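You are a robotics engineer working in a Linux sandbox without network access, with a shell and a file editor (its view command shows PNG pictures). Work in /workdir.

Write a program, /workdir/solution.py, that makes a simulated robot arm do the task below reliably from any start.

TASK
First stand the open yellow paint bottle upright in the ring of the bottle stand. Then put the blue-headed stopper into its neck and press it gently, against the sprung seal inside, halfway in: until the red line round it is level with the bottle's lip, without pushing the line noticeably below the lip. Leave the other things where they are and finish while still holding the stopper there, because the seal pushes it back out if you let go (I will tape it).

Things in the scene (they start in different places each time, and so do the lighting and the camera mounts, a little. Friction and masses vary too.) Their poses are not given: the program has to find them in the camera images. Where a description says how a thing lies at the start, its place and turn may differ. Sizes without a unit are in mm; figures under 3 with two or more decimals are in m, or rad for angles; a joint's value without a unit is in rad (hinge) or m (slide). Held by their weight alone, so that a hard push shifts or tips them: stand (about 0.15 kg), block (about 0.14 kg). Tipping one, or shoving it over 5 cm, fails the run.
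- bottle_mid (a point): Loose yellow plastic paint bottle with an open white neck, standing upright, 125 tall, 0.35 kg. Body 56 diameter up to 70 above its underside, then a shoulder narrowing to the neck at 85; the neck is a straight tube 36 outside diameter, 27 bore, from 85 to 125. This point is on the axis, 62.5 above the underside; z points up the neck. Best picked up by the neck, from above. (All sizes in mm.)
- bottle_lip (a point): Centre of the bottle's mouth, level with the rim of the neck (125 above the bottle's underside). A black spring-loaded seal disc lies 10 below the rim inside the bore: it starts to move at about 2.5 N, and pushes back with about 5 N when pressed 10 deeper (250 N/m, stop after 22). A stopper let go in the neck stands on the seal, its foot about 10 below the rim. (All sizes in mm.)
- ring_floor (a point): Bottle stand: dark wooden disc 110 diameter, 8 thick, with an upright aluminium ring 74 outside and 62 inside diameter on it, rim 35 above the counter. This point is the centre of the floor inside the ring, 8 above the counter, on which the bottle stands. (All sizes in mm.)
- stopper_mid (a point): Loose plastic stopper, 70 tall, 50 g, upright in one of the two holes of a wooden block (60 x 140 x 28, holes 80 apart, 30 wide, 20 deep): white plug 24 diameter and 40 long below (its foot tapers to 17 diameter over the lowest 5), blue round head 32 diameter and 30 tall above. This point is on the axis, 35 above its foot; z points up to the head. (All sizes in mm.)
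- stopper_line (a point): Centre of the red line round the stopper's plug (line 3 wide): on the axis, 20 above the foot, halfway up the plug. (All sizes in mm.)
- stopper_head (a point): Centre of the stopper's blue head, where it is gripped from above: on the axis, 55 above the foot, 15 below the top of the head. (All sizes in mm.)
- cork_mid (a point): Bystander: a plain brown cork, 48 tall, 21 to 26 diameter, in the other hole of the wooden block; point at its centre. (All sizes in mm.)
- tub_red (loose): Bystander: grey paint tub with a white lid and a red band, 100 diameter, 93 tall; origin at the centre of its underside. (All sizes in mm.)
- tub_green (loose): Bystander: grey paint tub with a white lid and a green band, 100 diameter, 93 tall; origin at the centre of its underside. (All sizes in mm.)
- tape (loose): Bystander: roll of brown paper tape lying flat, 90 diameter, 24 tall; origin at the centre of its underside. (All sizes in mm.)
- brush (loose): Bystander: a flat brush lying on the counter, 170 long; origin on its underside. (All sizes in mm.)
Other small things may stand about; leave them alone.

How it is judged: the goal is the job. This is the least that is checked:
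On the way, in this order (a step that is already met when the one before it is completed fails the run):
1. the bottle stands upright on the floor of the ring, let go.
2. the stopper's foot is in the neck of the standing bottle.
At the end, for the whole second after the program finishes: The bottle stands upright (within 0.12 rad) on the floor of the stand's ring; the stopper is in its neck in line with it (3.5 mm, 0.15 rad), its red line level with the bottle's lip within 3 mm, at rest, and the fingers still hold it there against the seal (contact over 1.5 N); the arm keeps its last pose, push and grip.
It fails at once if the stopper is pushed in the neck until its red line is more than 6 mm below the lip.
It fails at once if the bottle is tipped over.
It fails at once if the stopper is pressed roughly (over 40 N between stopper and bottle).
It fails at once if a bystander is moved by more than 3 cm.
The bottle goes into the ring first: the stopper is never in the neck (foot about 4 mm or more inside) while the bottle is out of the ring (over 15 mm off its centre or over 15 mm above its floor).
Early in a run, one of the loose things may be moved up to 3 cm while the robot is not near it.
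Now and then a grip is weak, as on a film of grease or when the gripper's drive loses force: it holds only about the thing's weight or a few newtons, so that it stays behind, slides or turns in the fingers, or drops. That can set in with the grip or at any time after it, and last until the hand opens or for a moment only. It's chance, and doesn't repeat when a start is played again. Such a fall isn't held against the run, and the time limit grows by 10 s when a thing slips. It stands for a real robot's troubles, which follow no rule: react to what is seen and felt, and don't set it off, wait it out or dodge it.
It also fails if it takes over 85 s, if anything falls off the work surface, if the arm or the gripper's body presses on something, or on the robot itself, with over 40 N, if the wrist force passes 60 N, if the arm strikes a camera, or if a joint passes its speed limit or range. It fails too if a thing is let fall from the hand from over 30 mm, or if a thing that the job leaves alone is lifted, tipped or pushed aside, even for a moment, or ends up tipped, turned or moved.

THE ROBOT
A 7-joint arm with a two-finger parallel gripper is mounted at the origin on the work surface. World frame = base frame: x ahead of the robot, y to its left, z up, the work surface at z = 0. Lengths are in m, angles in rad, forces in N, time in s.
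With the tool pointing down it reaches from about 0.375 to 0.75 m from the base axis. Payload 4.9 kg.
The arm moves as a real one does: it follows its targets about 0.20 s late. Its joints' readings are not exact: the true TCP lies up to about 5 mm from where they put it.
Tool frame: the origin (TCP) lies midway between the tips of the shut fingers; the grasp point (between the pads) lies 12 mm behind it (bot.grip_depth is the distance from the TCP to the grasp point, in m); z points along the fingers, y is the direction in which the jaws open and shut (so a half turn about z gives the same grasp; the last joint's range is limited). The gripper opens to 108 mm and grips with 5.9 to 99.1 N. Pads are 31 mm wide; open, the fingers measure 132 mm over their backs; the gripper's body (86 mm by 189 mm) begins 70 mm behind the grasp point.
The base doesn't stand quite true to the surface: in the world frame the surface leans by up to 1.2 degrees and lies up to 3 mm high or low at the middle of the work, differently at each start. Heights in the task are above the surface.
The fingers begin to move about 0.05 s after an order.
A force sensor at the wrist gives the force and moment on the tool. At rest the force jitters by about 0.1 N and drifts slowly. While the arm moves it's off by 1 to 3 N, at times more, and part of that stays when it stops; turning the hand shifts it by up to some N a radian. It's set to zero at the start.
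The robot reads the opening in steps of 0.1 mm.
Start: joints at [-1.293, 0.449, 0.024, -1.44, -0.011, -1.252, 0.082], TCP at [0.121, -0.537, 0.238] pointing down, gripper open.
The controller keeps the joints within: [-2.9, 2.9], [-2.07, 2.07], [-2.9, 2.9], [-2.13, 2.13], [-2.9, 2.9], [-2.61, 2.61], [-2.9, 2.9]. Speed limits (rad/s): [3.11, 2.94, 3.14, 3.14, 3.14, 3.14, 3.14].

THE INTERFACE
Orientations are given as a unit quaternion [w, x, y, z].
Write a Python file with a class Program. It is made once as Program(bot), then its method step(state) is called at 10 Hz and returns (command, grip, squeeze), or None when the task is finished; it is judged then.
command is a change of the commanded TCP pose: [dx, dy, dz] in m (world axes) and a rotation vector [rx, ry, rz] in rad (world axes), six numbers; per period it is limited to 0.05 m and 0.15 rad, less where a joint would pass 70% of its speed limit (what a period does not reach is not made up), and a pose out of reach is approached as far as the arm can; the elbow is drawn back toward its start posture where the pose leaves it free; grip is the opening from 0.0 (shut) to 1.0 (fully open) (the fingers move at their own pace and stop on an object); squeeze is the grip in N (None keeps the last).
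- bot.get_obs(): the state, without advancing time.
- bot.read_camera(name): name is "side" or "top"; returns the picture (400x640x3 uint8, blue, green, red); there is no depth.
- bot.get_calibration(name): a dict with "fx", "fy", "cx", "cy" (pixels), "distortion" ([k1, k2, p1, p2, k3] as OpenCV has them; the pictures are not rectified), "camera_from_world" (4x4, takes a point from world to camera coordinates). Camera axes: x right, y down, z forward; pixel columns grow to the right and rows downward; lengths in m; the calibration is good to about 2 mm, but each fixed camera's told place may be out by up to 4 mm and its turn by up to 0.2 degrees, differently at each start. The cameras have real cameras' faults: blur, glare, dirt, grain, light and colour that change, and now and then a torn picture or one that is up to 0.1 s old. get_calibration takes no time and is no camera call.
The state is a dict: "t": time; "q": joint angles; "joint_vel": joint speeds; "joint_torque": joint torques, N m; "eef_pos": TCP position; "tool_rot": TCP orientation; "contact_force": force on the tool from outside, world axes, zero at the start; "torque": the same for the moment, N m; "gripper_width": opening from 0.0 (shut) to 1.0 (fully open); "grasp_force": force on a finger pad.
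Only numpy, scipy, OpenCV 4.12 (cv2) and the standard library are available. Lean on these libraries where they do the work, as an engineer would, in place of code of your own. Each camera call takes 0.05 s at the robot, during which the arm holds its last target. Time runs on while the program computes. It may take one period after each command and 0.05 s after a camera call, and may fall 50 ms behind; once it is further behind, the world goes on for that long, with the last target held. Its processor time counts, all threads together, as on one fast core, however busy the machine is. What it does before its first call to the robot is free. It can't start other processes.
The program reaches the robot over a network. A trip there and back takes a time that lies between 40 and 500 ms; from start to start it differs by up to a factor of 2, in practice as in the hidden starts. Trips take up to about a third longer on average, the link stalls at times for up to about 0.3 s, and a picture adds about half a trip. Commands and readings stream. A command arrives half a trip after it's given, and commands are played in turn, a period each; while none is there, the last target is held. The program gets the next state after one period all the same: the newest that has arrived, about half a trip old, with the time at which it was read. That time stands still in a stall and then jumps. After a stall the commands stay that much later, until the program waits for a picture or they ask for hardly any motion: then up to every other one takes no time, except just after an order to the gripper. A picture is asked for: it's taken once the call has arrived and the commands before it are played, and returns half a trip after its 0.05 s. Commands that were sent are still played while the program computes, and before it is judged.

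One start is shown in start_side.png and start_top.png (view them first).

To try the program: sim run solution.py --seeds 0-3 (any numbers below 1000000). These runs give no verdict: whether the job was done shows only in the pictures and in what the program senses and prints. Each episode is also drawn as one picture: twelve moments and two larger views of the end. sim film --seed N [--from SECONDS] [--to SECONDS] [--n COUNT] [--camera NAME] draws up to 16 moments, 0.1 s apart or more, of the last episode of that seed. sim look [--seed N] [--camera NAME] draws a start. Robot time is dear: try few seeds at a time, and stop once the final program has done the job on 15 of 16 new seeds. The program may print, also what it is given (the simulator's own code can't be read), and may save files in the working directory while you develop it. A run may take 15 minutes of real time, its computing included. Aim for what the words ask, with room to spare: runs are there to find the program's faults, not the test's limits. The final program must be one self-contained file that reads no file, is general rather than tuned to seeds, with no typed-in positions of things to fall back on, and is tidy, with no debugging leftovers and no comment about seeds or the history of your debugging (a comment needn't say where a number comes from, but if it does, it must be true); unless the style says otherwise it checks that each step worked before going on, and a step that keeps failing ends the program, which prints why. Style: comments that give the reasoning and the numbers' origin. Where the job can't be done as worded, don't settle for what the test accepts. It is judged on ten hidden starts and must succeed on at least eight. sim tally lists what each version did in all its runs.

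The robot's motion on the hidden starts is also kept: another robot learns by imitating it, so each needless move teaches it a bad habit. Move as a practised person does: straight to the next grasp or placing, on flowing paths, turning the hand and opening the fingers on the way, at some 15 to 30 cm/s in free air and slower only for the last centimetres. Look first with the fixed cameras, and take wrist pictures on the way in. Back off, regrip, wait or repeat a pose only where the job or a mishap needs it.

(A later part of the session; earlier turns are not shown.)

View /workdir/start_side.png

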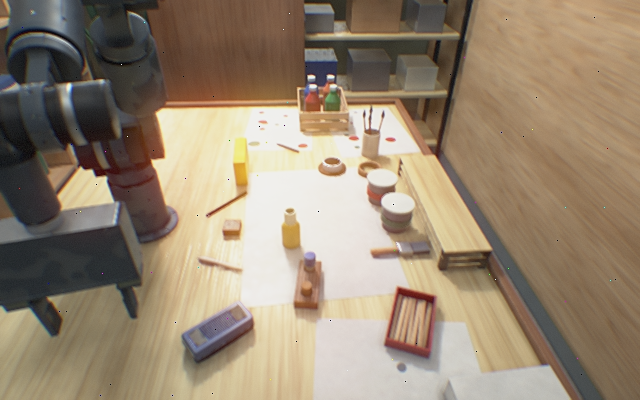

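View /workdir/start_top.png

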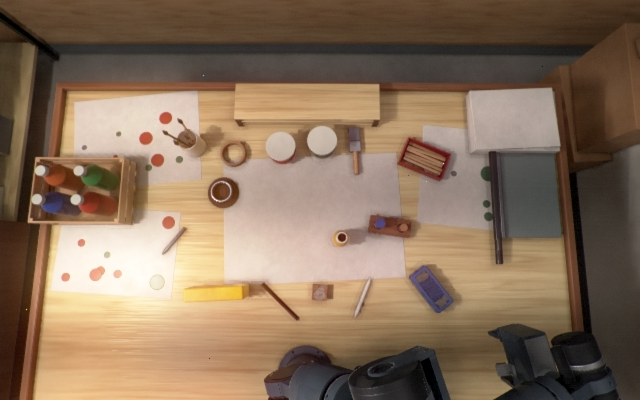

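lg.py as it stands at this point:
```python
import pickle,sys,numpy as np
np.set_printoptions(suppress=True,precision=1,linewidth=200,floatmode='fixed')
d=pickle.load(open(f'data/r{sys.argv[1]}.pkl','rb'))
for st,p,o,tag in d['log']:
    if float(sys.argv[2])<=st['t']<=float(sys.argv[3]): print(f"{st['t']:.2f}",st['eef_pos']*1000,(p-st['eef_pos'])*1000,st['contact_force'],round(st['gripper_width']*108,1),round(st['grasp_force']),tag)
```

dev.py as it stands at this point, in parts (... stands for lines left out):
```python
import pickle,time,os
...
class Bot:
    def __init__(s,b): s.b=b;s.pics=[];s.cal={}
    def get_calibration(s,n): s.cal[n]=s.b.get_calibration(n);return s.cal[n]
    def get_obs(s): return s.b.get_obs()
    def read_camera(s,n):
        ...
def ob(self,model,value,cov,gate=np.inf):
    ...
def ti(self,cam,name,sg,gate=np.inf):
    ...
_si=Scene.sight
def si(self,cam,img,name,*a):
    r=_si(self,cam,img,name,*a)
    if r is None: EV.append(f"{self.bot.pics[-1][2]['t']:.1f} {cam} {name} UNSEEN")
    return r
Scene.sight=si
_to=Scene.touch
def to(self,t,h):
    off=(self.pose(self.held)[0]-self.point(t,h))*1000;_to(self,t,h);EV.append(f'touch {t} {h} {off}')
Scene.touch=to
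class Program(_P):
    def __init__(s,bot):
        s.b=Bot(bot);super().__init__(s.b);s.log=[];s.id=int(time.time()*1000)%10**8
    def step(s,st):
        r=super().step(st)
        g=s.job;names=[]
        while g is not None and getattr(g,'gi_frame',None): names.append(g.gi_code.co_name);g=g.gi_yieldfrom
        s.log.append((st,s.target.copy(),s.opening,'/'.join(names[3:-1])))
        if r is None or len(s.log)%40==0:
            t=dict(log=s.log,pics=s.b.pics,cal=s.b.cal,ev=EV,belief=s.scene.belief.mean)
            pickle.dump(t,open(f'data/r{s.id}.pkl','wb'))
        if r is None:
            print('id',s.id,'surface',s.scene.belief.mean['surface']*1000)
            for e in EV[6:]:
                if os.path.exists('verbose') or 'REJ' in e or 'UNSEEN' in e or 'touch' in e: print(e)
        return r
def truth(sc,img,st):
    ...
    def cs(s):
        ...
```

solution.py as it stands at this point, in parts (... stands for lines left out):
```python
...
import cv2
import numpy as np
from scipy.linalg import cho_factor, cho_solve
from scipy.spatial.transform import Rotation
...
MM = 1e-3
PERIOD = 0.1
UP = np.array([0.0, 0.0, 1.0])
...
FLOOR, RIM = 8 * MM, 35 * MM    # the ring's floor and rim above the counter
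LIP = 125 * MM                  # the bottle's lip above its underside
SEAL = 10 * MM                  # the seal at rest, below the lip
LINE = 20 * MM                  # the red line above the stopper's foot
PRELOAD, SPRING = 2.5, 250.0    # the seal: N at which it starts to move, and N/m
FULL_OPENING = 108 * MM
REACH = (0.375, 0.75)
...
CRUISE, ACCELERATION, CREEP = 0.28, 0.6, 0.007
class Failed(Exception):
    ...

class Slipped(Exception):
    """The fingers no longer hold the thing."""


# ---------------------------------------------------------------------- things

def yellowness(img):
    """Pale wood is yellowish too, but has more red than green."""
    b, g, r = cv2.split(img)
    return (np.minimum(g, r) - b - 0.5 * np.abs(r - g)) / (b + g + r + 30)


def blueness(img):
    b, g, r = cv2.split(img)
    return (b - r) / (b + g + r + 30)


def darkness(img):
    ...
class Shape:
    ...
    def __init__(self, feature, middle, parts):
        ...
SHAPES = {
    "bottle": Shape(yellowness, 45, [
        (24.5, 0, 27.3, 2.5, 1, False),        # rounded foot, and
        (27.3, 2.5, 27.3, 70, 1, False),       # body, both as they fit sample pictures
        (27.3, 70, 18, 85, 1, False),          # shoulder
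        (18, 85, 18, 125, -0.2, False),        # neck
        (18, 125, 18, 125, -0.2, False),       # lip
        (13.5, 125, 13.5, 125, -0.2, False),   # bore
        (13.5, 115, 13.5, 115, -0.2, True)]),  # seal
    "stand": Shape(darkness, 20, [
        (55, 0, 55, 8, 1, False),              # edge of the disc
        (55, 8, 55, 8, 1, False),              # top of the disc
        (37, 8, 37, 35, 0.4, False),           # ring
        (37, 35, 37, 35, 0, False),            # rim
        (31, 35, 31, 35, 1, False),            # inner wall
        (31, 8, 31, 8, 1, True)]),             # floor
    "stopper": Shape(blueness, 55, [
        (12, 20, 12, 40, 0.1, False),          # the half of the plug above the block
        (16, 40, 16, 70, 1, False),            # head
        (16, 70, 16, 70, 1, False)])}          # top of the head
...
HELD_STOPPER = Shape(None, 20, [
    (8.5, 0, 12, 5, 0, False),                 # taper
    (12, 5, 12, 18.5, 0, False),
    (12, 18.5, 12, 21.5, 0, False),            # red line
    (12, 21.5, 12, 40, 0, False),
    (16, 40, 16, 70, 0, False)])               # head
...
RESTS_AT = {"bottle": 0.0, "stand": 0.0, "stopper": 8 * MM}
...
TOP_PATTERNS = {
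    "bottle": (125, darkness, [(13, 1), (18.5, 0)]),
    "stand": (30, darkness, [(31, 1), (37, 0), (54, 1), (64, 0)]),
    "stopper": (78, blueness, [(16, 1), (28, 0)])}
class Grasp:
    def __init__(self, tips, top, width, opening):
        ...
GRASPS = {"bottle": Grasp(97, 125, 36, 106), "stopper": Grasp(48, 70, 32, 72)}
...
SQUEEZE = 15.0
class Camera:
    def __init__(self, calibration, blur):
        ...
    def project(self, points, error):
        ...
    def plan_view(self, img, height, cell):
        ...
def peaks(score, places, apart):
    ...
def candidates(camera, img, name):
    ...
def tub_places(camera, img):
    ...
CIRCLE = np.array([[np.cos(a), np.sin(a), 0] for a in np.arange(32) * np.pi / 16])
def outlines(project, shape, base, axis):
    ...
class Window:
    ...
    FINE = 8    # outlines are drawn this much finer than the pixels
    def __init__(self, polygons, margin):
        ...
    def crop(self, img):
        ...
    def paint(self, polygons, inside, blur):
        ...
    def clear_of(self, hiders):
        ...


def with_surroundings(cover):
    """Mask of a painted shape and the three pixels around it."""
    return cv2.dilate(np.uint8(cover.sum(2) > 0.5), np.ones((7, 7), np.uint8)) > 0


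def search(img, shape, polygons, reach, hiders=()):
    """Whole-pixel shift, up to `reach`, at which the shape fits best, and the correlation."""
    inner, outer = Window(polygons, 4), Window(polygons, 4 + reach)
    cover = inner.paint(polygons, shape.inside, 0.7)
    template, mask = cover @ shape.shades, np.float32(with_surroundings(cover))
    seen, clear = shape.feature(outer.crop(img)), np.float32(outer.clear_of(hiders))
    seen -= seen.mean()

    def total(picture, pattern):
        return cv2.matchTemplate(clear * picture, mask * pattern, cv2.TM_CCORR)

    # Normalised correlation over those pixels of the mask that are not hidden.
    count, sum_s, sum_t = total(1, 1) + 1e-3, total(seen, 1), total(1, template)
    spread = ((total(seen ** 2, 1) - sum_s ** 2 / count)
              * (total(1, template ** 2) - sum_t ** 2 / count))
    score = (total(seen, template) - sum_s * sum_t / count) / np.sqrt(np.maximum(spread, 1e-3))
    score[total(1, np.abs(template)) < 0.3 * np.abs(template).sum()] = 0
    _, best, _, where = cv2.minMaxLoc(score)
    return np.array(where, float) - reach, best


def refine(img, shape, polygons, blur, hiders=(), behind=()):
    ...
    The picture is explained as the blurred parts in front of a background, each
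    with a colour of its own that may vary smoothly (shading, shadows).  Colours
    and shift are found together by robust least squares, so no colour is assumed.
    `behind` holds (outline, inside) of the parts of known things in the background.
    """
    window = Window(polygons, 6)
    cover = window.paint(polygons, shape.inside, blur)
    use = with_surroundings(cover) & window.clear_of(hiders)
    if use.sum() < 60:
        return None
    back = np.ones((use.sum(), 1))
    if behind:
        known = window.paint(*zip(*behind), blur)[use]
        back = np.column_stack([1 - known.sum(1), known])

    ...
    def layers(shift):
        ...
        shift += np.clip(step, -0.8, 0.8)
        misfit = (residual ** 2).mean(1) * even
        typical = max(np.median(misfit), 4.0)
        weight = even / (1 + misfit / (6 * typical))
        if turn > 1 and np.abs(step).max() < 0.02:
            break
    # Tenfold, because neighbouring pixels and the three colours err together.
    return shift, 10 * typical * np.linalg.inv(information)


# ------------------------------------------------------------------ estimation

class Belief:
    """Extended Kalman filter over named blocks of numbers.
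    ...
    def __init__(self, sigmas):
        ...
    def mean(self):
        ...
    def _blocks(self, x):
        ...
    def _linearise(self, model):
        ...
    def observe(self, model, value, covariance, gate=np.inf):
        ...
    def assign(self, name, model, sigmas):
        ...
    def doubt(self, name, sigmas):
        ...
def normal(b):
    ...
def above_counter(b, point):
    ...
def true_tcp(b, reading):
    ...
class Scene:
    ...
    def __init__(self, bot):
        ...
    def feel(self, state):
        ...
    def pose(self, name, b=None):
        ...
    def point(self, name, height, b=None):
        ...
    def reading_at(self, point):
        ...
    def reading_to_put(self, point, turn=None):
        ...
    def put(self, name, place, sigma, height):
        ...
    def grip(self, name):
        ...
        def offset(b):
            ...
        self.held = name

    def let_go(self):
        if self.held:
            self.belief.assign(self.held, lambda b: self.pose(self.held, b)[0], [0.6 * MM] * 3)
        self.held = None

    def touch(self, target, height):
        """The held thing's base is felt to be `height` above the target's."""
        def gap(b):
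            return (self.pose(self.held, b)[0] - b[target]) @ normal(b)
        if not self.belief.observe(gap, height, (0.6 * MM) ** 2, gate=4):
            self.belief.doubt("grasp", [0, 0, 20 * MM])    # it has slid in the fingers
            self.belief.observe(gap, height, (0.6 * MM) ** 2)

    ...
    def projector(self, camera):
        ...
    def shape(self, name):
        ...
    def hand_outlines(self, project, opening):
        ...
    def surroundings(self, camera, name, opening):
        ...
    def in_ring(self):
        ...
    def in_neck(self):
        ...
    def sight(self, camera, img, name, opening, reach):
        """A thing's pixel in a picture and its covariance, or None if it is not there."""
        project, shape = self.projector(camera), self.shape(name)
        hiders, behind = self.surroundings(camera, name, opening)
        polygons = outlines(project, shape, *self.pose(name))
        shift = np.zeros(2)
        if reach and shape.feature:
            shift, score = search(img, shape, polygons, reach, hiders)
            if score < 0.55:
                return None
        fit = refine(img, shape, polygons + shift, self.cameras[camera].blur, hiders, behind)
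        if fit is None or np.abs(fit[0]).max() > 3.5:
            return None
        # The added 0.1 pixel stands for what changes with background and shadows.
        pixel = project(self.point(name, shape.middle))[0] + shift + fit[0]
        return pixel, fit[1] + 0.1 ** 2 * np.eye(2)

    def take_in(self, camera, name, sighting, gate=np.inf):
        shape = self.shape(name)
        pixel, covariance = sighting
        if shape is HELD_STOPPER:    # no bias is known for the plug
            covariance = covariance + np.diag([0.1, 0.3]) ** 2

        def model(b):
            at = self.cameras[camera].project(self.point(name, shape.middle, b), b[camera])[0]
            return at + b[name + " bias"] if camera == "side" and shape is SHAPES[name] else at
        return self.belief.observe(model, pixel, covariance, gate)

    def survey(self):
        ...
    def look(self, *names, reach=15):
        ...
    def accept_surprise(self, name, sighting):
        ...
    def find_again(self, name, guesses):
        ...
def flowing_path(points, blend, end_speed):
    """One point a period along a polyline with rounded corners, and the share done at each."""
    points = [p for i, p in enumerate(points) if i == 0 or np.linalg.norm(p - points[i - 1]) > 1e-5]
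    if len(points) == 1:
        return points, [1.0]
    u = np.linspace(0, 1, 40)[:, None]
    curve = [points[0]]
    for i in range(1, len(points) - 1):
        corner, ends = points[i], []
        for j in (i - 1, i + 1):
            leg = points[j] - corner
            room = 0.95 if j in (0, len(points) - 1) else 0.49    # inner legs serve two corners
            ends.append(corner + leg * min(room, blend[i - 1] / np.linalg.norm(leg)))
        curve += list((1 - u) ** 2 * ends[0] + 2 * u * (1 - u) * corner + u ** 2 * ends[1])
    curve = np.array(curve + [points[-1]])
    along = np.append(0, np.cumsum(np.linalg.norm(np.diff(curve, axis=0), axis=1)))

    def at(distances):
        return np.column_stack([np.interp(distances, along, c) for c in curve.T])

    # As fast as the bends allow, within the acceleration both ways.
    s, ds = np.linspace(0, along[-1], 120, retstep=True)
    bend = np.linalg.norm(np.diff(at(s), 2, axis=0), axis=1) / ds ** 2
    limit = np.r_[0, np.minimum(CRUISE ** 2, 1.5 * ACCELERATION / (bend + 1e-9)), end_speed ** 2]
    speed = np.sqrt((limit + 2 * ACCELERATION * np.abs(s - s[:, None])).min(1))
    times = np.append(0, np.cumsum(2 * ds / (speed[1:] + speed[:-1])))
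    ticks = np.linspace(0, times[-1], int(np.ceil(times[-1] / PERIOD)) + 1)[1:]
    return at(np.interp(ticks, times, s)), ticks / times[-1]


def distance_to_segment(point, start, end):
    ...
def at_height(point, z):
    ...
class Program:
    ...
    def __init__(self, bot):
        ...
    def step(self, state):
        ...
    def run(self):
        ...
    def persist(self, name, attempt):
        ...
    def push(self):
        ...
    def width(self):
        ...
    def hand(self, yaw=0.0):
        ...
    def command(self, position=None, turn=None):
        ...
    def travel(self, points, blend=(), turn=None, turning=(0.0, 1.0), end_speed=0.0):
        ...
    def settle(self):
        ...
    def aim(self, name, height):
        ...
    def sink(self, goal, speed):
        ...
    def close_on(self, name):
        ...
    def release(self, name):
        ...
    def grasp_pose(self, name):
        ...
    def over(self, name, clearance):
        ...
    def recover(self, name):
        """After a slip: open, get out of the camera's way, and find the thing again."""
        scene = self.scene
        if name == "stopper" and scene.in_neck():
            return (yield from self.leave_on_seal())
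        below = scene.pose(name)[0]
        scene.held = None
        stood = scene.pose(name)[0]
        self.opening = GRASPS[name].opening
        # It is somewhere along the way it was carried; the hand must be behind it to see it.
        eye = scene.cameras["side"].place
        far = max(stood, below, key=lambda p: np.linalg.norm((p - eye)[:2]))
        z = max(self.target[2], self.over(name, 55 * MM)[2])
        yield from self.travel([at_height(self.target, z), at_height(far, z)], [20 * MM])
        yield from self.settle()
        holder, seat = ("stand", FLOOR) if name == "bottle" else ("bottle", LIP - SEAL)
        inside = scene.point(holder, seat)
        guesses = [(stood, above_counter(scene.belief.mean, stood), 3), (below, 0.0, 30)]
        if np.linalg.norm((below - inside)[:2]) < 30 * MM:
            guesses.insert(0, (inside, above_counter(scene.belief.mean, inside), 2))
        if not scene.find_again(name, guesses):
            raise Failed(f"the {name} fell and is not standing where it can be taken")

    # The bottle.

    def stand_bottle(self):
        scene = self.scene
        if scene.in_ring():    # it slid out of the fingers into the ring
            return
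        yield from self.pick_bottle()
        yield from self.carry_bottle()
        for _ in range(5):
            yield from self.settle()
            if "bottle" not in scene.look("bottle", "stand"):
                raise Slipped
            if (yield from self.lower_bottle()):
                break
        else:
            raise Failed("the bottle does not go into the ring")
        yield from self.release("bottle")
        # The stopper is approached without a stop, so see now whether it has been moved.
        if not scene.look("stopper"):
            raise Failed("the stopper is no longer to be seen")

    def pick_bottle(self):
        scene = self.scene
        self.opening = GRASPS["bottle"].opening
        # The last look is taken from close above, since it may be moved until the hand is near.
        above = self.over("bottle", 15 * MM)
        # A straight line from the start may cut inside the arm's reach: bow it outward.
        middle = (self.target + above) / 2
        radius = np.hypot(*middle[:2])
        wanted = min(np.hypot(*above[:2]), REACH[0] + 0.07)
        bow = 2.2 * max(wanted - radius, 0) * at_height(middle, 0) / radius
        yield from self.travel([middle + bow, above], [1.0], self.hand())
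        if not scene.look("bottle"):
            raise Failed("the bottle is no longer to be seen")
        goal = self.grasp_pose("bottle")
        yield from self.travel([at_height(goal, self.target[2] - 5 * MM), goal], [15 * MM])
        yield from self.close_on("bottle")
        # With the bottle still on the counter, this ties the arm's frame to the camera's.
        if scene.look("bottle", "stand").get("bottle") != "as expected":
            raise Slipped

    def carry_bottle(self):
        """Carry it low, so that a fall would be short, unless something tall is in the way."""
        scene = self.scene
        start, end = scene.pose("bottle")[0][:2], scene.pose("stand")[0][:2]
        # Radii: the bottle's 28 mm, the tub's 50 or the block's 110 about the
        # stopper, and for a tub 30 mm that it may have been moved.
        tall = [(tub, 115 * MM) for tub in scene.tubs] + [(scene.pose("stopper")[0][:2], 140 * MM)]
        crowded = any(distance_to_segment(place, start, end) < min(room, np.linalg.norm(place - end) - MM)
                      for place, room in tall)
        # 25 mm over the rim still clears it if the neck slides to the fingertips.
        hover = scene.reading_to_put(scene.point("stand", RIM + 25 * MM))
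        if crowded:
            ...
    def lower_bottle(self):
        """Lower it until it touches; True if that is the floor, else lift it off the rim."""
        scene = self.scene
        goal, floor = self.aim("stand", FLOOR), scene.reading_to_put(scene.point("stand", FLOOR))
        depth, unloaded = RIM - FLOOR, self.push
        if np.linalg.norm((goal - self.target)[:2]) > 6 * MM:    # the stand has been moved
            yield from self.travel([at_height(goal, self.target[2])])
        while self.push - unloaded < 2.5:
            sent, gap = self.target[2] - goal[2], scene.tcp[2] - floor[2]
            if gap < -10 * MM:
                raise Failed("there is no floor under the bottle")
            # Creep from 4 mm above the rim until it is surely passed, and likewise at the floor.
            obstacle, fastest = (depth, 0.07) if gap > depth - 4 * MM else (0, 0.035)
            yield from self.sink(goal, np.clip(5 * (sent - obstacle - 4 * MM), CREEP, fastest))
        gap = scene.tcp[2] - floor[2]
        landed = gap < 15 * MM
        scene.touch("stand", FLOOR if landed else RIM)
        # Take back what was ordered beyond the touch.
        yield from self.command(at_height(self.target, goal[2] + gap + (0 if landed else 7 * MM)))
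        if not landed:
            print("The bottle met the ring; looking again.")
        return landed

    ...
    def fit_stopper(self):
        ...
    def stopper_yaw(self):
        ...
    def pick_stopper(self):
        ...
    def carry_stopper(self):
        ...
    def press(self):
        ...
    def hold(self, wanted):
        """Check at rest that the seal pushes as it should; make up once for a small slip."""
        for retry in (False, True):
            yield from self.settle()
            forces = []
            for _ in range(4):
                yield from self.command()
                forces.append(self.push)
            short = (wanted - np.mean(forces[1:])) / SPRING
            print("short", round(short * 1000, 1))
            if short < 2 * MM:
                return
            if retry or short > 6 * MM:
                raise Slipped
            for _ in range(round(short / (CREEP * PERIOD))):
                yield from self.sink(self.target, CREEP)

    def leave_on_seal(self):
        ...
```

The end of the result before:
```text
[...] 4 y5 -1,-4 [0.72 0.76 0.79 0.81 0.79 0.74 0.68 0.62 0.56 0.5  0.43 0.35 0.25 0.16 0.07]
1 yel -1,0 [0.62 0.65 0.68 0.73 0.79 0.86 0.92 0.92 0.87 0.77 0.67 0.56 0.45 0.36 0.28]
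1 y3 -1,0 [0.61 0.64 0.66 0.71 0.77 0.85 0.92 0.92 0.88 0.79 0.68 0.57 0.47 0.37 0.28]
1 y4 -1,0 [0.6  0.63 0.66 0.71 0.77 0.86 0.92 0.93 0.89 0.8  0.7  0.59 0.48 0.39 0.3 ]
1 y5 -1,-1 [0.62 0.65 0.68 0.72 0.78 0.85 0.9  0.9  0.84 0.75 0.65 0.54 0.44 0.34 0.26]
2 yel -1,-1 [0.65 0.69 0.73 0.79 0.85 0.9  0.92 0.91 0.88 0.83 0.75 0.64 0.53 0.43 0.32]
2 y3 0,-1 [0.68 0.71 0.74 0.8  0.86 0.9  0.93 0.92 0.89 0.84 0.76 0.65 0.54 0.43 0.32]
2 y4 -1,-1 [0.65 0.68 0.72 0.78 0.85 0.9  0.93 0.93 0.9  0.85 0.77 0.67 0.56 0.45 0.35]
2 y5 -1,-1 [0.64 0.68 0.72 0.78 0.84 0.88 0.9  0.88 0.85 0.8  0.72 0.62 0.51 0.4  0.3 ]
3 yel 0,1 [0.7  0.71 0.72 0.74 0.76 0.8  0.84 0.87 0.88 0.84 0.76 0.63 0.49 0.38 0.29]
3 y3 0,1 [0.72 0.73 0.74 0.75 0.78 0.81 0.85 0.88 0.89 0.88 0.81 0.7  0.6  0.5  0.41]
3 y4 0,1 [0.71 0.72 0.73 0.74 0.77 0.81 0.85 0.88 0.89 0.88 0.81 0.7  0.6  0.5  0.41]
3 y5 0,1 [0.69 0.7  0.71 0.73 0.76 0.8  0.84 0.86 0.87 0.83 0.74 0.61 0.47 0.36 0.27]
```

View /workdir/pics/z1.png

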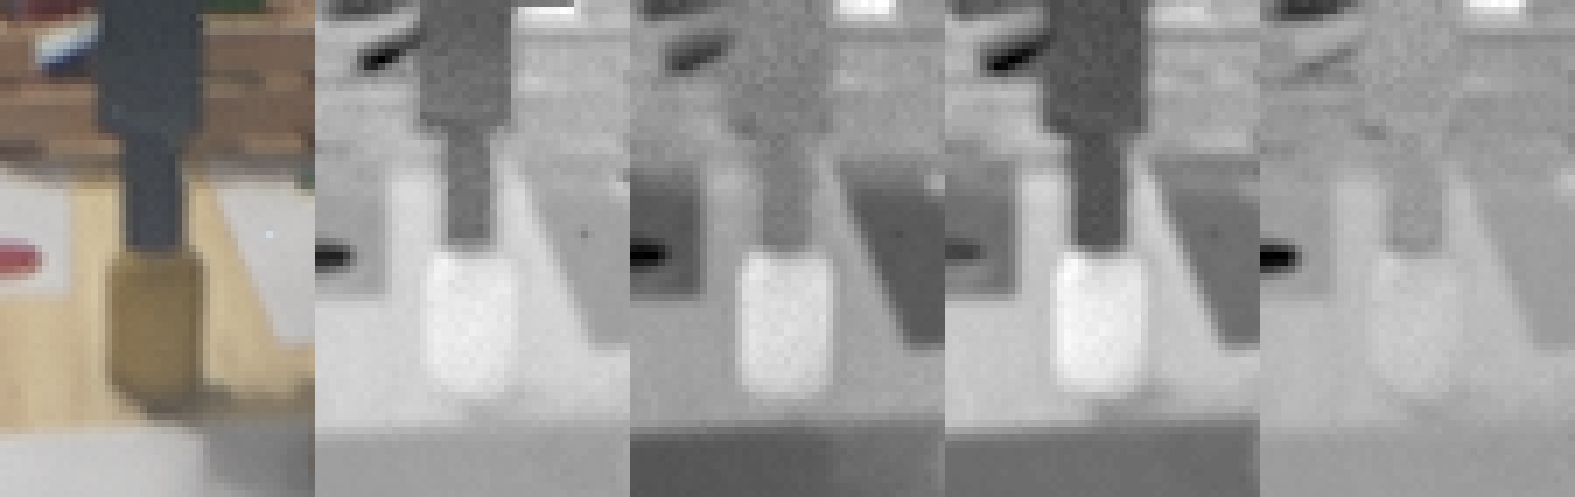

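```bash
cd /workdir; python3 - <<'E'
exec(open('ed.py').read())
between("def yellowness","def blueness",'''def yellowness(img):
    """Pale wood is yellowish too, but it is redder and brighter than the bottle."""
    b, g, r = cv2.split(np.log(img + 30))
    return 1.5 * g - 0.5 * r - 1.15 * b


''')
rep('''def search(img, shape, polygons, reach, hiders=()):
    """Whole-pixel shift, up to `reach`, at which the shape fits best, and the correlation."""''','''def search(img, shape, polygons, reach, hiders=(), favour=0.0):
    """Whole-pixel shift, up to `reach`, at which the shape fits best, and the correlation.

    No shift at all is given a head start of `favour`.
    """''')
rep("    _, best, _, where","    score[reach, reach] += favour\n    _, best, _, where")
rep("""            shift, score = search(img, shape, polygons, reach, hiders)
""","""            # With its top behind the fingers, a held thing's peak is a flat one.
            shift, score = search(img, shape, polygons, reach, hiders, 0.08 * (name == self.held))
""")
rep("""    use = with_surroundings(cover) & window.clear_of(hiders)
""","""    whole = with_surroundings(cover)
    use = whole & window.clear_of(hiders)
""")
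rep("""    return shift, 10 * typical * np.linalg.inv(information)""","""    grain = 10 * typical * np.linalg.inv(information)
    # Background and shadows pull at each edge.  That cancels between opposite
    # edges, and the hidden ones are mostly at the top or the bottom.
    hidden = 1 - use.sum() / whole.sum()
    return shift, grain + np.diag(0.1 + hidden * np.array([0.1, 0.5])) ** 2""")
between("        # The added 0.1 pixel","    def take_in",'''        return project(self.point(name, shape.middle))[0] + shift + fit[0], fit[1]

''')
rep("""        if shape is HELD_STOPPER:    # no bias is known for the plug
            covariance = covariance + np.diag([0.1, 0.3]) ** 2
""","""        if name == self.held and above_counter(self.belief.mean, self.pose(name)[0]) < 10 * MM:
            covariance = covariance + np.diag([0, 0.4]) ** 2    # its shadow blurs the bottom edge
""")
between("        # The last look is taken","        if not scene.look(\"bottle\"):",'''        # It may be moved until the hand is near, so the last look is taken with the
        # fingertips at the height of its lip.
        above, close = self.over("bottle", 35 * MM), self.over("bottle", 2 * MM)
        # A straight line from the start may cut inside the arm's reach: bow it outward.
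        middle = (self.target + above) / 2
        radius = np.hypot(*middle[:2])
        wanted = min(np.hypot(*above[:2]), REACH[0] + 0.07)
        bow = 2.2 * max(wanted - radius, 0) * at_height(middle, 0) / radius
        yield from self.travel([middle + bow, above, close], [1.0, 50 * MM], self.hand(), (0, 0.85))
''')
rep("""self.target[2] - 5 * MM), goal], [15 * MM])""","""self.target[2]), goal], [12 * MM])""")
rep("""            room = 0.95 if j in (0, len(points) - 1) else 0.49    # inner legs serve two corners
            ends.append(corner + leg * min(room, blend[i - 1] / np.linalg.norm(leg)))""","""            length = np.linalg.norm(leg)
            # A leg between two corners gives each what the other leaves, and at least half.
            other = blend[j - 1] if 0 < j < len(points) - 1 else 0
            ends.append(corner + leg * min(blend[i - 1] / length, max(0.5, 1 - other / length)))""")
rep("""        while self.push - unloaded < 2.5:
""","""        # Its rounded foot nudges the stand into line with about 3 N (measured); more is a stop.
        while self.push - unloaded < (6.0 if scene.tcp[2] - floor[2] > 15 * MM else 2.5):
""")
rep("gap > depth - 4 * MM else","gap > depth - 5 * MM else")
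rep("""        scene.touch("stand", FLOOR if landed else RIM)
""","""        # A near miss catches on the rounded foot, up to 3 mm below the rim's top.
        scene.touch("stand", *((FLOOR, 0.6 * MM) if landed else (RIM - 1.5 * MM, 1.5 * MM)))
""")
rep("def touch(self, target, height):","def touch(self, target, height, sigma):")
rep("height, (0.6 * MM) ** 2, gate=4)","height, sigma ** 2, gate=4)")
rep("observe(gap, height, (0.6 * MM) ** 2)","observe(gap, height, sigma ** 2)")
between("        scene = self.scene\n        goal, lip =","    def hold(",'''        scene = self.scene
        goal, lip = self.aim("bottle", LIP), scene.reading_to_put(scene.point("bottle", LIP))
        stroke = LINE - SEAL
        free = [self.state["contact_force"]]    # forces felt before the seal
        hanging = free[0]                       # and before the lip
        seal, preloads = None, []
        depth = lip[2] - scene.tcp[2]
        while True:
            sent = goal[2] - self.target[2]
            left = np.inf if seal is None else seal + stroke - sent
            if left < 0.05 * MM:
                break
            yield from self.sink(goal, min(np.clip(5 * (-sent - 4 * MM), CREEP, 0.07), left / PERIOD))
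            before, depth = depth, lip[2] - scene.tcp[2]
            felt = self.state["contact_force"]
            if depth < 0:
                hanging = np.median(free[-5:], axis=0)
            self.zero = np.median(free[-9:], axis=0)[2]
            force = felt[2] - self.zero
            spring = 0 if seal is None else SPRING * (depth - seal)
            if force - spring > PRELOAD + 3:
                return (yield from self.back_out(goal, depth))
            # Above half the seal's depth, a force is only the taper brushing the lip.
            if force < 0.6 * PRELOAD or depth < 0.55 * SEAL:
                seal, preloads = None, []
                free.append(felt)
                if depth > SEAL + 8 * MM:
                    raise Slipped
                # Give way sideways to the neck: 0.8 N there is enough to tilt the bottle.
                side = at_height(np.mean(free[-2:], axis=0) - hanging, 0)
                if depth > 0 and np.linalg.norm(side) > 0.5:
                    goal = goal + 0.3 * MM * side / np.linalg.norm(side)
                continue
            if seal is None:
                seal = (before + depth) / 2
            preloads.append(force - SPRING * (depth - seal))
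            if len(preloads) > 3 and max(preloads[-3:]) < PRELOAD - 1.2:
                raise Slipped
        print("seal", round(seal * 1000, 1), np.round(preloads, 1))
        yield from self.hold(self.zero + np.median(preloads[:5]) + SPRING * stroke)
        return True

    def back_out(self, lip, depth):
        print("The stopper met the lip; looking again.")
        if depth < 5 * MM:
            self.scene.touch("bottle", LIP - MM, 1.5 * MM)
        yield from self.command(self.target + 5 * MM * UP)    # at once, to take the load off
        yield from self.travel([at_height(self.target, lip[2] + 15 * MM)])
        return False

''')
rep("if short < 2 * MM:","if short < 2.2 * MM:")
rep("round(short / (CREEP * PERIOD))","round((short - 0.7 * MM) / (CREEP * PERIOD))")
save()
d=open('dev.py').read()
d=d.replace("def to(self,t,h):","def to(self,t,h,sg):").replace("_to(self,t,h)","_to(self,t,h,sg)")
d=d.replace("ev=EV,","ev=EV,ops=OPS,")
d+='''
OPS=[];DEPTH=[0]
def wrap(n):
    f=getattr(Scene,n)
    def g(self,*a,**k):
        st=(self.tcp,self.turn,self.held);DEPTH[0]+=1;r=f(self,*a,**k);DEPTH[0]-=1
        if DEPTH[0]==0 and r is not False: OPS.append((n,a,st))
        return r
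    setattr(Scene,n,g)
for n in('put','grip','let_go','touch','take_in','accept_surprise'): wrap(n)
'''
open('dev.py','w').write(d)
E
rm verbose; mv data/r*.pkl old; sed -i "s/or 'touch' in e/or 'touch' in e or 'TRUTH' in e/; s/'REJ' in e or //" dev.py;  sim run dev.py --seeds 1,9-15 2>&1 | grep -v drawn
```

```text
seed 1: ran (27.24 s, 0.35 s of it while the program computed)
  peaks (forces smoothed over 0.04 s; joint_speed as a share of its limit): {'wrist_N': 16.83, 'joint_speed': 0.19}
  printed:
    seal 11.4 [2.5 2.5 2.2 2.  2.1 2.4 2.3 2.2 2.3 2.4 2.7 2.6]
    short -0.2
    Done: holding the stopper with its line at the lip.
    id 16092286 surface [ -1.57 -10.03   4.52]
    5.9 side stand UNSEEN
    6.1 side stand UNSEEN
    touch stand 0.008 [ 0.06  0.53 -1.39]
    TRUTH bottle-ring [-1.33  2.23] belief [ 0.34 -0.42  7.6 ]
seed 9: ran (26.23 s, 0.43 s of it while the program computed)
  peaks (forces smoothed over 0.04 s; joint_speed as a share of its limit): {'wrist_N': 18.0, 'joint_speed': 0.2}
  printed:
    seal 11.5 [2.4 2.6 2.3 2.4 2.6 2.4 2.1 2.4 2.3 2.3 2.3 2.4]
    short -0.0
    Done: holding the stopper with its line at the lip.
    id 16092296 surface [ 0.37 -0.36 -7.03]
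    touch stand 0.008 [ 0.04 -0.26  0.22]
    TRUTH bottle-ring [1.08 0.65] belief [ 0.42 -0.25  7.96]
seed 10: ran (26.9 s, 0.43 s of it while the program computed)
  peaks (forces smoothed over 0.04 s; joint_speed as a share of its limit): {'wrist_N': 14.57, 'joint_speed': 0.21}
  printed:
    seal 11.2 [2.  2.3 2.5 2.3 2.3 2.5 2.6 2.5 2.5 2.6 2.6 2.5 2.7]
    short 0.2
    Done: holding the stopper with its line at the lip.
    id 16093180 surface [ 1.32 -8.19  9.65]
    touch stand 0.008 [0.04 0.15 0.87]
    TRUTH bottle-ring [-0.59  0.48] belief [0.46 0.52 7.98]
seed 11: ran (26.54 s, 0.37 s of it while the program computed)
  peaks (forces smoothed over 0.04 s; joint_speed as a share of its limit): {'wrist_N': 22.15, 'joint_speed': 0.2}
  printed:
    seal 12.7 [2.4 2.6 2.5 2.5 2.4 2.6 2.5 2.5 2.6 2.6 2.6 2.4]
    short 1.7
    Done: holding the stopper with its line at the lip.
    id 16093249 surface [-1.04 -2.96  1.19]
    6.0 side stand UNSEEN
    6.2 side stand UNSEEN
    touch stand 0.008 [-0.    0.8  -2.38]
    TRUTH bottle-ring [-1.96  0.12] belief [ 0.11 -0.33  7.41]
seed 12: ran (25.09 s, 0.42 s of it while the program computed)
  peaks (forces smoothed over 0.04 s; joint_speed as a share of its limit): {'wrist_N': 15.68, 'joint_speed': 0.19}
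  printed:
    seal 9.6 [2.1 2.3 1.8 2.  2.  1.8 1.7 2.1 2.4 2.2 2.3 2.2]
    short -0.4
    Done: holding the stopper with its line at the lip.
    id 16123466 surface [  0.95   3.47 -12.5 ]
    touch stand 0.008 [ 0.38 -0.73 -0.69]
    TRUTH bottle-ring [-0.29 -2.73] belief [ 0.73 -1.48  7.81]
seed 13: ran (25.02 s, 0.45 s of it while the program computed)
  peaks (forces smoothed over 0.04 s; joint_speed as a share of its limit): {'wrist_N': 13.15, 'joint_speed': 0.18}
  printed:
    seal 8.3 [2.1 2.5 2.4 2.4 2.4 2.6 2.5 2.2 2.1 2.4 2.2 2.3]
    short 0.5
    Done: holding the stopper with its line at the lip.
    id 16125826 surface [ 0.22 -3.6   7.67]
    touch stand 0.008 [0.1  0.38 0.36]
    TRUTH bottle-ring [0.55 1.74] belief [0.43 0.32 8.  ]
seed 14: ran (24.27 s, 0.42 s of it while the program computed)
  peaks (forces smoothed over 0.04 s; joint_speed as a share of its limit): {'wrist_N': 14.52, 'joint_speed': 0.17}
  printed:
    seal 8.5 [2.1 2.2 2.1 2.4 2.5 2.4 2.4 2.2 2.3 2.5 2.6]
    short -1.3
    Done: holding the stopper with its line at the lip.
    id 16127101 surface [ -0.42   3.26 -10.59]
    touch stand 0.008 [ 0.26 -0.74  0.13]
    TRUTH bottle-ring [ 0.48 -1.55] belief [ 0.6  -0.81  7.92]
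seed 15: ran (26.69 s, 0.34 s of it while the program computed)
  peaks (forces smoothed over 0.04 s; joint_speed as a share of its limit): {'wrist_N': 13.77, 'joint_speed': 0.18}
  printed:
    seal 10.9 [2.5 2.4 2.4 2.5 2.2 2.6 2.3 2.8 2.5 2.5 2.5 2.3]
    short -1.1
    Done: holding the stopper with its line at the lip.
    id 16127136 surface [-0.6   6.76 14.89]
    touch stand 0.008 [0.03 0.23 0.9 ]
    TRUTH bottle-ring [1.51 2.58] belief [0.55 0.89 8.03]
8 run
```

View /workdir/pics/film_35_11.png

```bash
cd /workdir; ls pics | grep film | tail -20; python3 lg.py 16093249 0 30 | awk 'NR%2==0' | cut -c1-120; python3 lg.py 16093249 24 30 | cut -c1-120
```

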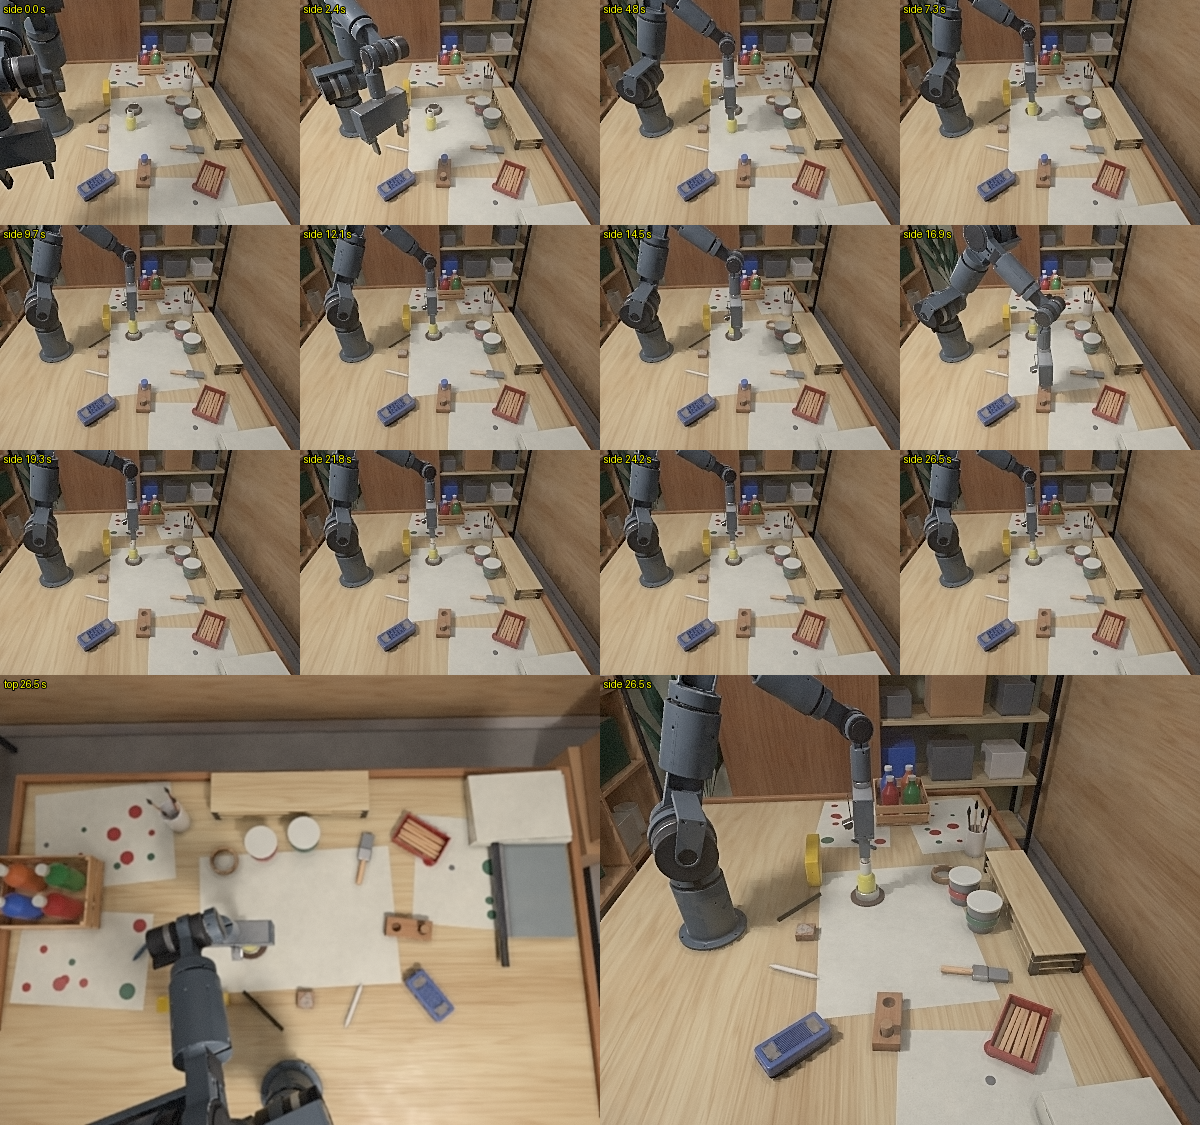

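```text
film_21_0.png
film_21_1.png
film_21_2.png
film_21_3.png
film_21_4.png
film_21_5.png
film_27_1.png
film_27_4.png
film_27_6.png
film_27_7.png
film_27_8.png
film_27_9.png
film_35_1.png
film_35_10.png
film_35_11.png
film_35_12.png
film_35_13.png
film_35_14.png
film_35_15.png
film_35_9.png
1.13 [ 121.0 -536.3  238.0] [ 8.2  8.3 -1.6] [-0.1 -0.0 -0.1] 108.1 0 pick_bottle/travel
1.35 [ 122.1 -534.9  237.4] [31.2 31.7 -5.8] [-0.5 -0.7 -0.3] 106.1 0 pick_bottle/travel
1.55 [ 133.5 -523.5  235.4] [ 55.3  59.7 -11.1] [-0.8 -0.5  0.2] 106.0 0 pick_bottle/travel
1.75 [ 159.8 -496.7  230.8] [ 64.0  75.0 -14.0] [0.1 0.0 1.0] 106.0 0 pick_bottle/travel
1.94 [ 192.0 -461.3  224.5] [ 64.8  83.2 -15.2] [-0.5 -0.7  0.4] 106.0 0 pick_bottle/travel
2.15 [ 228.0 -417.8  217.0] [ 59.8  84.7 -15.1] [ 1.0 -0.4 -0.7] 106.0 0 pick_bottle/travel
2.35 [ 260.7 -374.1  209.6] [ 56.0  87.5 -15.0] [ 1.4 -0.7 -0.5] 106.0 0 pick_bottle/travel
2.55 [ 291.5 -328.9  202.2] [ 52.0  90.0 -14.8] [ 0.4 -0.6  1.3] 106.0 0 pick_bottle/travel
2.73 [ 317.8 -286.3  195.4] [ 50.1  96.4 -15.2] [ 0.5 -0.5 -0.5] 106.0 0 pick_bottle/travel
2.95 [ 346.5 -234.5  187.7] [ 43.4  94.8 -14.4] [ 0.2 -0.6  0.9] 106.0 0 pick_bottle/travel
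3.15 [ 370.5 -185.5  180.6] [ 39.0  96.9 -14.2] [-0.1  0.5  0.5] 106.0 0 pick_bottle/travel
3.34 [ 391.6 -137.6  174.7] [ 32.0  88.6 -23.9] [0.5 0.0 0.0] 106.0 0 pick_bottle/travel
3.55 [411.7 -85.7 166.5] [ 15.0  45.5 -35.5] [-0.3  0.4  1.8] 106.0 0 pick_bottle/travel
3.72 [422.6 -54.3 152.9] [  4.8  12.0 -25.8] [0.1 1.7 0.2] 106.0 0 pick_bottle/travel
4.43 [426.7 -40.7 127.9] [  4.7 -17.1  -3.0] [0.6 0.3 0.3] 106.0 0 pick_bottle/travel
4.62 [428.3 -45.8 127.6] [  4.1 -15.8 -21.0] [-0.5  0.4  0.5] 106.0 0 pick_bottle/travel
4.83 [431.4 -57.6 122.0] [  1.0  -4.0 -25.0] [ 0.2 -0.2  0.6] 106.0 0 pick_bottle/travel
5.02 [432.2 -61.5 106.7] [ 0.1 -0.0 -9.7] [ 0.1 -1.1 -0.4] 106.0 0 pick_bottle/close_on
5.22 [432.0 -61.5  98.6] [ 0.4 -0.1 -1.6] [ 0.4 -0.1 -0.3] 92.6 0 pick_bottle/close_on
5.43 [432.1 -61.7  97.8] [ 0.2  0.1 -0.8] [ 0.2 -0.1  0.3] 64.2 0 pick_bottle/close_on
5.62 [432.3 -61.8  97.6] [ 0.0  0.2 -0.6] [ 0.2 -0.1  0.2] 40.0 0 pick_bottle/close_on
5.83 [432.5 -61.8  97.6] [-0.2  0.2  2.1] [-0.2  0.4  2.5] 35.6 15 carry_bottle/travel
6.38 [432.5 -61.8  97.6] [-0.1  0.2 23.2] [0.1 0.3 1.0] 35.6 15 carry_bottle/travel
6.58 [431.2 -61.8 102.4] [ 1.7  9.7 47.9] [ 0.2  0.3 -5.0] 35.6 15 carry_bottle/travel
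6.79 [432.4 -60.7 127.1] [ 2.2 41.2 31.2] [ 0.7 -1.0 -4.7] 35.6 15 carry_bottle/travel
6.97 [433.9 -48.9 149.5] [ 3.5 80.2  8.9] [ 0.9 -1.7 -3.0] 35.6 15 carry_bottle/travel
7.19 [435.6 -11.4 157.9] [ 4.4 92.7  0.5] [-0.7 -1.1 -3.6] 35.6 15 carry_bottle/travel
7.38 [438.5  36.1 159.5] [ 3.3 76.9 -1.2] [ 0.0  0.8 -5.0] 35.6 15 carry_bottle/travel
7.59 [440.7  84.4 159.6] [ 1.6 39.1 -1.3] [-0.0  0.7 -4.5] 35.6 15 carry_bottle/travel
7.79 [441.7 113.1 159.4] [ 0.6 10.5 -1.1] [ 1.1  0.6 -3.7] 35.6 15 settle
7.99 [442.3 121.4 159.0] [-0.0  2.1 -0.7] [ 0.2 -0.1 -3.9] 35.6 15 settle
8.36 [442.4 122.8 158.9] [  0.6   1.8 -14.6] [ 0.4 -0.5 -3.9] 35.6 15 lower_bottle/sink
8.57 [443.5 124.0 155.2] [ -0.5   0.8 -16.3] [ 0.7 -0.3 -3.5] 35.6 15 lower_bottle/sink
8.74 [442.7 124.2 145.1] [ 0.3  0.6 -7.7] [-0.2  0.0 -4.4] 35.6 15 lower_bottle/sink
8.97 [443.0 124.5 139.6] [ 0.0  0.3 -3.6] [ 0.1 -0.1 -4.1] 35.6 15 lower_bottle/sink
9.16 [443.1 124.5 137.9] [-0.1  0.2 -3.4] [ 0.3 -0.5 -3.8] 35.6 15 lower_bottle/sink
9.34 [443.0 124.5 136.5] [ 0.0  0.3 -3.3] [ 0.3  0.2 -3.9] 35.6 15 lower_bottle/sink
9.55 [442.8 124.5 134.9] [ 0.2  0.3 -3.1] [ 0.1  0.1 -4.0] 35.6 15 lower_bottle/sink
9.76 [442.8 124.4 133.4] [ 0.2  0.4 -3.0] [ 0.1  0.4 -3.6] 35.6 15 lower_bottle/sink
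9.97 [442.8 124.5 132.0] [ 0.2  0.3 -3.0] [-0.3  0.1 -3.5] 35.6 15 lower_bottle/sink
10.16 [442.9 124.5 130.7] [ 0.1  0.3 -3.1] [ 0.1  0.2 -3.3] 35.6 15 lower_bottle/sink
10.35 [443.0 124.6 129.4] [-0.0  0.2 -3.2] [ 0.5  0.1 -3.7] 35.6 15 lower_bottle/sink
10.56 [443.2 124.6 128.1] [-0.2  0.2 -8.8] [ 0.5  0.1 -4.0] 35.6 15 lower_bottle/sink
10.76 [443.8 124.9 125.8] [ -0.8   0.0 -12.8] [ 0.6 -0.1 -3.7] 35.6 15 lower_bottle/sink
10.96 [443.1 124.7 119.2] [-0.1  0.2 -8.3] [ 0.6 -0.2 -4.0] 35.6 15 lower_bottle/sink
11.17 [442.9 124.7 113.6] [ 0.1  0.3 -4.1] [ 0.1  0.3 -4.1] 35.6 15 lower_bottle/sink
11.36 [443.0 124.7 111.5] [-0.0  0.2 -3.4] [ 0.5 -0.0 -3.8] 35.6 15 lower_bottle/sink
11.57 [443.0 124.7 110.0] [-0.1  0.2 -3.3] [ 0.3 -0.1 -4.0] 35.6 15 lower_bottle/sink
11.76 [443.0 124.7 108.5] [-0.0  0.2 -3.3] [ 0.6 -0.1 -3.8] 35.6 15 lower_bottle/sink
11.96 [443.0 124.7 107.1] [-0.0  0.2 -3.2] [ 0.4 -0.1 -3.7] 35.6 15 lower_bottle/sink
12.16 [443.0 124.7 105.7] [-0.0  0.3 -3.2] [ 0.4  0.1 -3.4] 35.6 15 lower_bottle/sink
12.37 [443.1 124.8 104.4] [-0.1  0.2 -0.6] [-0.9  1.4 10.3] 35.6 15 lower_bottle
12.56 [443.2 124.9 104.3] [-0.3  0.1 -0.5] [-3.4  1.6 22.9] 35.6 15 release
12.77 [443.1 124.7 103.9] [-0.1  0.3  3.6] [ 0.6 -0.1 -0.1] 51.0 0 pick_stopper/travel
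13.11 [442.9 124.7 104.3] [ 0.0  0.3 25.3] [ 0.3  0.1 -0.0] 72.0 0 pick_stopper/travel
13.35 [442.5 124.6 110.7] [ 1.2 -8.0 46.4] [ 0.3  0.1 -0.7] 72.0 0 pick_stopper/travel
13.54 [442.8 124.7 131.2] [  4.0 -42.0  29.3] [-0.1 -0.3  0.3] 72.0 0 pick_stopper/travel
13.76 [444.8 113.2 155.7] [  6.9 -83.3   3.0] [-0.6  1.4  1.4] 72.0 0 pick_stopper/travel
13.94 [448.4  81.2 160.5] [   8.2 -105.6   -3.6] [0.7 0.7 0.3] 72.0 0 pick_stopper/travel
14.15 [452.6  28.7 160.1] [   9.0 -107.6   -5.0] [-0.7 -0.1 -0.7] 72.0 0 pick_stopper/travel
14.36 [458.0 -27.5 158.3] [   8.6 -105.8   -5.1] [-0.7  0.7 -0.7] 72.0 0 pick_stopper/travel
14.55 [462.6 -79.5 156.6] [   8.9 -108.2   -5.2] [-0.1 -1.2  0.1] 72.0 0 pick_stopper/travel
14.74 [ 467.1 -132.0  155.0] [   9.3 -110.2   -5.4] [-0.6  1.6 -0.3] 72.0 0 pick_stopper/travel
14.96 [ 472.3 -190.9  153.1] [   8.9 -102.9   -7.0] [1.2 0.6 0.8] 72.0 0 pick_stopper/travel
15.11 [ 476.0 -231.5  151.8] [  7.7 -90.3 -29.3] [ 0.7 -0.1  0.2] 72.0 0 pick_stopper/travel
15.36 [ 481.1 -293.5  144.8] [  3.1 -32.8 -64.0] [ 0.1 -0.9  0.3] 72.0 0 pick_stopper/travel
15.56 [ 483.2 -315.8  128.9] [  0.9 -10.5 -70.1] [ 0.3 -0.5  0.9] 72.0 0 pick_stopper/travel
15.74 [ 484.7 -324.6   96.2] [ -0.5  -1.7 -41.1] [ 0.2 -1.0  0.2] 72.0 0 pick_stopper/close_on
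15.96 [ 484.2 -325.7   65.9] [ -0.1  -0.6 -10.8] [ 0.9  0.1 -0.5] 72.0 0 pick_stopper/close_on
16.15 [ 484.4 -326.3   57.6] [-0.2 -0.0 -2.6] [ 0.4 -0.0 -0.1] 54.5 0 pick_stopper/close_on
16.35 [ 484.5 -326.6   56.5] [-0.4  0.3 -1.4] [0.5 0.4 3.1] 32.2 15 pick_stopper/close_on
16.81 [ 484.7 -327.2   56.2] [-0.5  0.9 10.6] [ 0.1  0.3 10.4] 32.0 15 cs/carry_stopper/travel
17.00 [ 484.4 -326.7   56.7] [-0.3  0.4 44.9] [ 0.6  0.0 -0.9] 32.0 15 cs/carry_stopper/travel
17.22 [ 483.4 -326.0   71.8] [ 0.5  2.5 82.5] [ 0.0 -0.5 -1.0] 32.0 15 cs/carry_stopper/travel
17.41 [ 484.2 -326.4  107.4] [-2.5 27.7 82.1] [0.1 0.2 0.0] 32.0 15 cs/carry_stopper/travel
17.61 [ 483.8 -321.5  155.4] [-6.5 72.5 43.7] [ 1.1 -1.2  1.1] 32.0 15 cs/carry_stopper/travel
17.82 [ 482.4 -293.4  189.4] [-9.9 99.3  9.7] [ 1.3 -1.0  2.1] 32.0 15 cs/carry_stopper/travel
18.01 [ 478.1 -246.8  199.4] [-10.4 107.6  -0.3] [ 0.0 -1.3 -0.4] 32.0 15 cs/carry_stopper/travel
18.21 [ 473.6 -192.3  201.0] [-10.8 108.0  -1.8] [-0.2 -0.2 -1.3] 32.0 15 cs/carry_stopper/travel
18.42 [ 468.5 -135.3  201.1] [-10.5 105.9  -2.0] [-0.3 -1.3 -1.0] 32.0 15 cs/carry_stopper/travel
18.54 [ 465.6 -101.0  201.1] [-12.4 126.4  -2.0] [ 0.3 -0.8  0.4] 32.0 15 cs/carry_stopper/travel
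18.82 [459.9 -37.5 201.3] [-11.4 116.2  -2.2] [0.3 0.8 0.4] 32.0 15 cs/carry_stopper/travel
19.02 [456.6  -5.3 200.4] [-11.1 118.6  -1.3] [ 0.4 -0.7 -1.2] 32.0 15 cs/carry_stopper/travel
19.21 [452.8  44.8 200.6] [-8.4 80.2 -1.5] [0.5 1.1 0.3] 32.0 15 cs/carry_stopper/travel
19.42 [448.2  92.2 200.8] [-3.7 32.8 -1.7] [ 0.1  1.6 -0.5] 32.0 15 settle
19.62 [445.6 116.6 200.6] [-1.2  8.4 -1.5] [ 0.2  0.2 -0.1] 32.0 15 settle
19.81 [444.8 123.0 199.9] [-0.4  2.0 -0.8] [ 0.4 -0.3 -0.4] 32.0 15 settle
20.32 [444.4 124.6 199.6] [ -0.4   1.0 -11.7] [ 0.3 -0.1 -0.5] 32.0 15 press/sink
20.52 [444.9 125.2 196.7] [ -0.9   0.5 -11.9] [ 0.4 -0.0 -0.1] 32.0 15 press/sink
20.73 [444.0 125.3 189.2] [-0.0  0.4 -5.8] [-0.2  0.2 -0.9] 32.0 15 press/sink
20.93 [444.0 125.5 185.7] [-0.0  0.2 -3.7] [-0.1  0.0 -0.3] 32.0 15 press/sink
21.12 [444.1 125.5 184.1] [-0.1  0.2 -3.5] [ 0.1  0.5 -0.1] 32.0 15 press/sink
21.33 [444.0 125.5 182.5] [-0.0  0.2 -3.3] [ 0.5  0.0 -0.3] 32.0 15 press/sink
21.52 [444.0 125.5 181.1] [-0.0  0.2 -3.4] [ 0.2 -0.0 -0.2] 32.0 15 press/sink
21.72 [444.0 125.5 179.8] [-0.0  0.2 -3.4] [-0.0  0.1 -0.4] 32.0 15 press/sink
21.93 [444.0 125.5 178.3] [-0.0  0.2 -3.4] [ 0.1  0.4 -0.1] 32.0 15 press/sink
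22.13 [444.0 125.5 176.9] [-0.0  0.2 -3.3] [ 0.2 -0.1 -0.2] 32.0 15 press/sink
22.29 [444.0 125.5 175.8] [-0.0  0.2 -3.6] [ 0.3  0.3 -0.7] 32.0 15 press/sink
22.53 [444.0 125.5 174.1] [-0.0  0.2 -3.3] [ 0.4  0.0 -0.5] 32.0 15 press/sink
22.73 [444.0 125.5 172.7] [-0.0  0.2 -3.3] [ 0.3  0.1 -0.3] 32.0 15 press/sink
22.92 [443.9 125.6 171.4] [ 0.0  0.1 -3.4] [ 0.2  0.3 -0.0] 32.0 15 press/sink
23.13 [443.9 125.5 169.9] [-0.0  0.2 -3.3] [ 0.3  0.5 -0.4] 32.0 15 press/sink
23.32 [444.0 125.5 168.5] [-0.0  0.2 -3.3] [ 0.1  0.6 -0.2] 32.0 15 press/sink
23.52 [444.1 125.6 167.3] [-0.2  0.4 -3.5] [-0.3  1.2  2.2] 32.0 15 press/sink
23.73 [444.0 125.6 165.9] [-0.2  0.4 -3.5] [-0.0  1.3  2.7] 32.0 15 press/sink
23.92 [443.9 125.7 164.5] [-0.1  0.3 -3.5] [-0.2  0.6  2.9] 32.0 15 press/sink
24.12 [443.9 125.7 163.0] [-0.1  0.3 -3.4] [0.0 0.6 3.4] 32.0 15 press/sink
24.32 [443.9 125.7 161.6] [-0.1  0.3 -3.4] [-0.2  0.6  3.9] 32.0 15 press/sink
24.52 [443.9 125.7 160.2] [-0.1  0.3 -3.1] [-0.1  0.3  4.2] 32.0 15 press/sink
24.73 [443.9 125.7 158.8] [-0.1  0.3 -1.7] [-0.6 -0.0  4.4] 32.0 15 press/hold
24.93 [443.8 125.7 157.8] [-0.0  0.3 -0.7] [-0.1 -0.2  4.3] 32.0 15 press/hold
25.12 [443.8 125.7 157.6] [ 0.0  0.3 -0.5] [ 0.1 -0.3  4.3] 32.0 15 
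24.02 [443.9 125.7 163.8] [-0.1  0.3 -3.5] [-0.1  0.7  3.3] 32.0 15 press/sink
24.12 [443.9 125.7 163.0] [-0.1  0.3 -3.4] [0.0 0.6 3.4] 32.0 15 press/sink
24.23 [443.9 125.7 162.3] [-0.1  0.3 -3.4] [0.0 0.6 3.6] 32.0 15 press/sink
24.32 [443.9 125.7 161.6] [-0.1  0.3 -3.4] [-0.2  0.6  3.9] 32.0 15 press/sink
24.42 [443.9 125.7 160.9] [-0.1  0.3 -3.5] [0.0 0.5 4.0] 32.0 15 press/sink
24.52 [443.9 125.7 160.2] [-0.1  0.3 -3.1] [-0.1  0.3  4.2] 32.0 15 press/sink
24.63 [443.9 125.7 159.4] [-0.1  0.3 -2.4] [-0.4  0.2  4.2] 32.0 15 press/hold/settle
24.73 [443.9 125.7 158.8] [-0.1  0.3 -1.7] [-0.6 -0.0  4.4] 32.0 15 press/hold
24.82 [443.9 125.7 158.2] [-0.1  0.3 -1.2] [-0.4 -0.3  4.3] 32.0 15 press/hold
24.93 [443.8 125.7 157.8] [-0.0  0.3 -0.7] [-0.1 -0.2  4.3] 32.0 15 press/hold
25.01 [443.8 125.7 157.6] [-0.0  0.3 -0.6] [-0.0 -0.3  4.2] 32.0 15 press/hold
25.12 [443.8 125.7 157.6] [ 0.0  0.3 -0.5] [ 0.1 -0.3  4.3] 32.0 15
```

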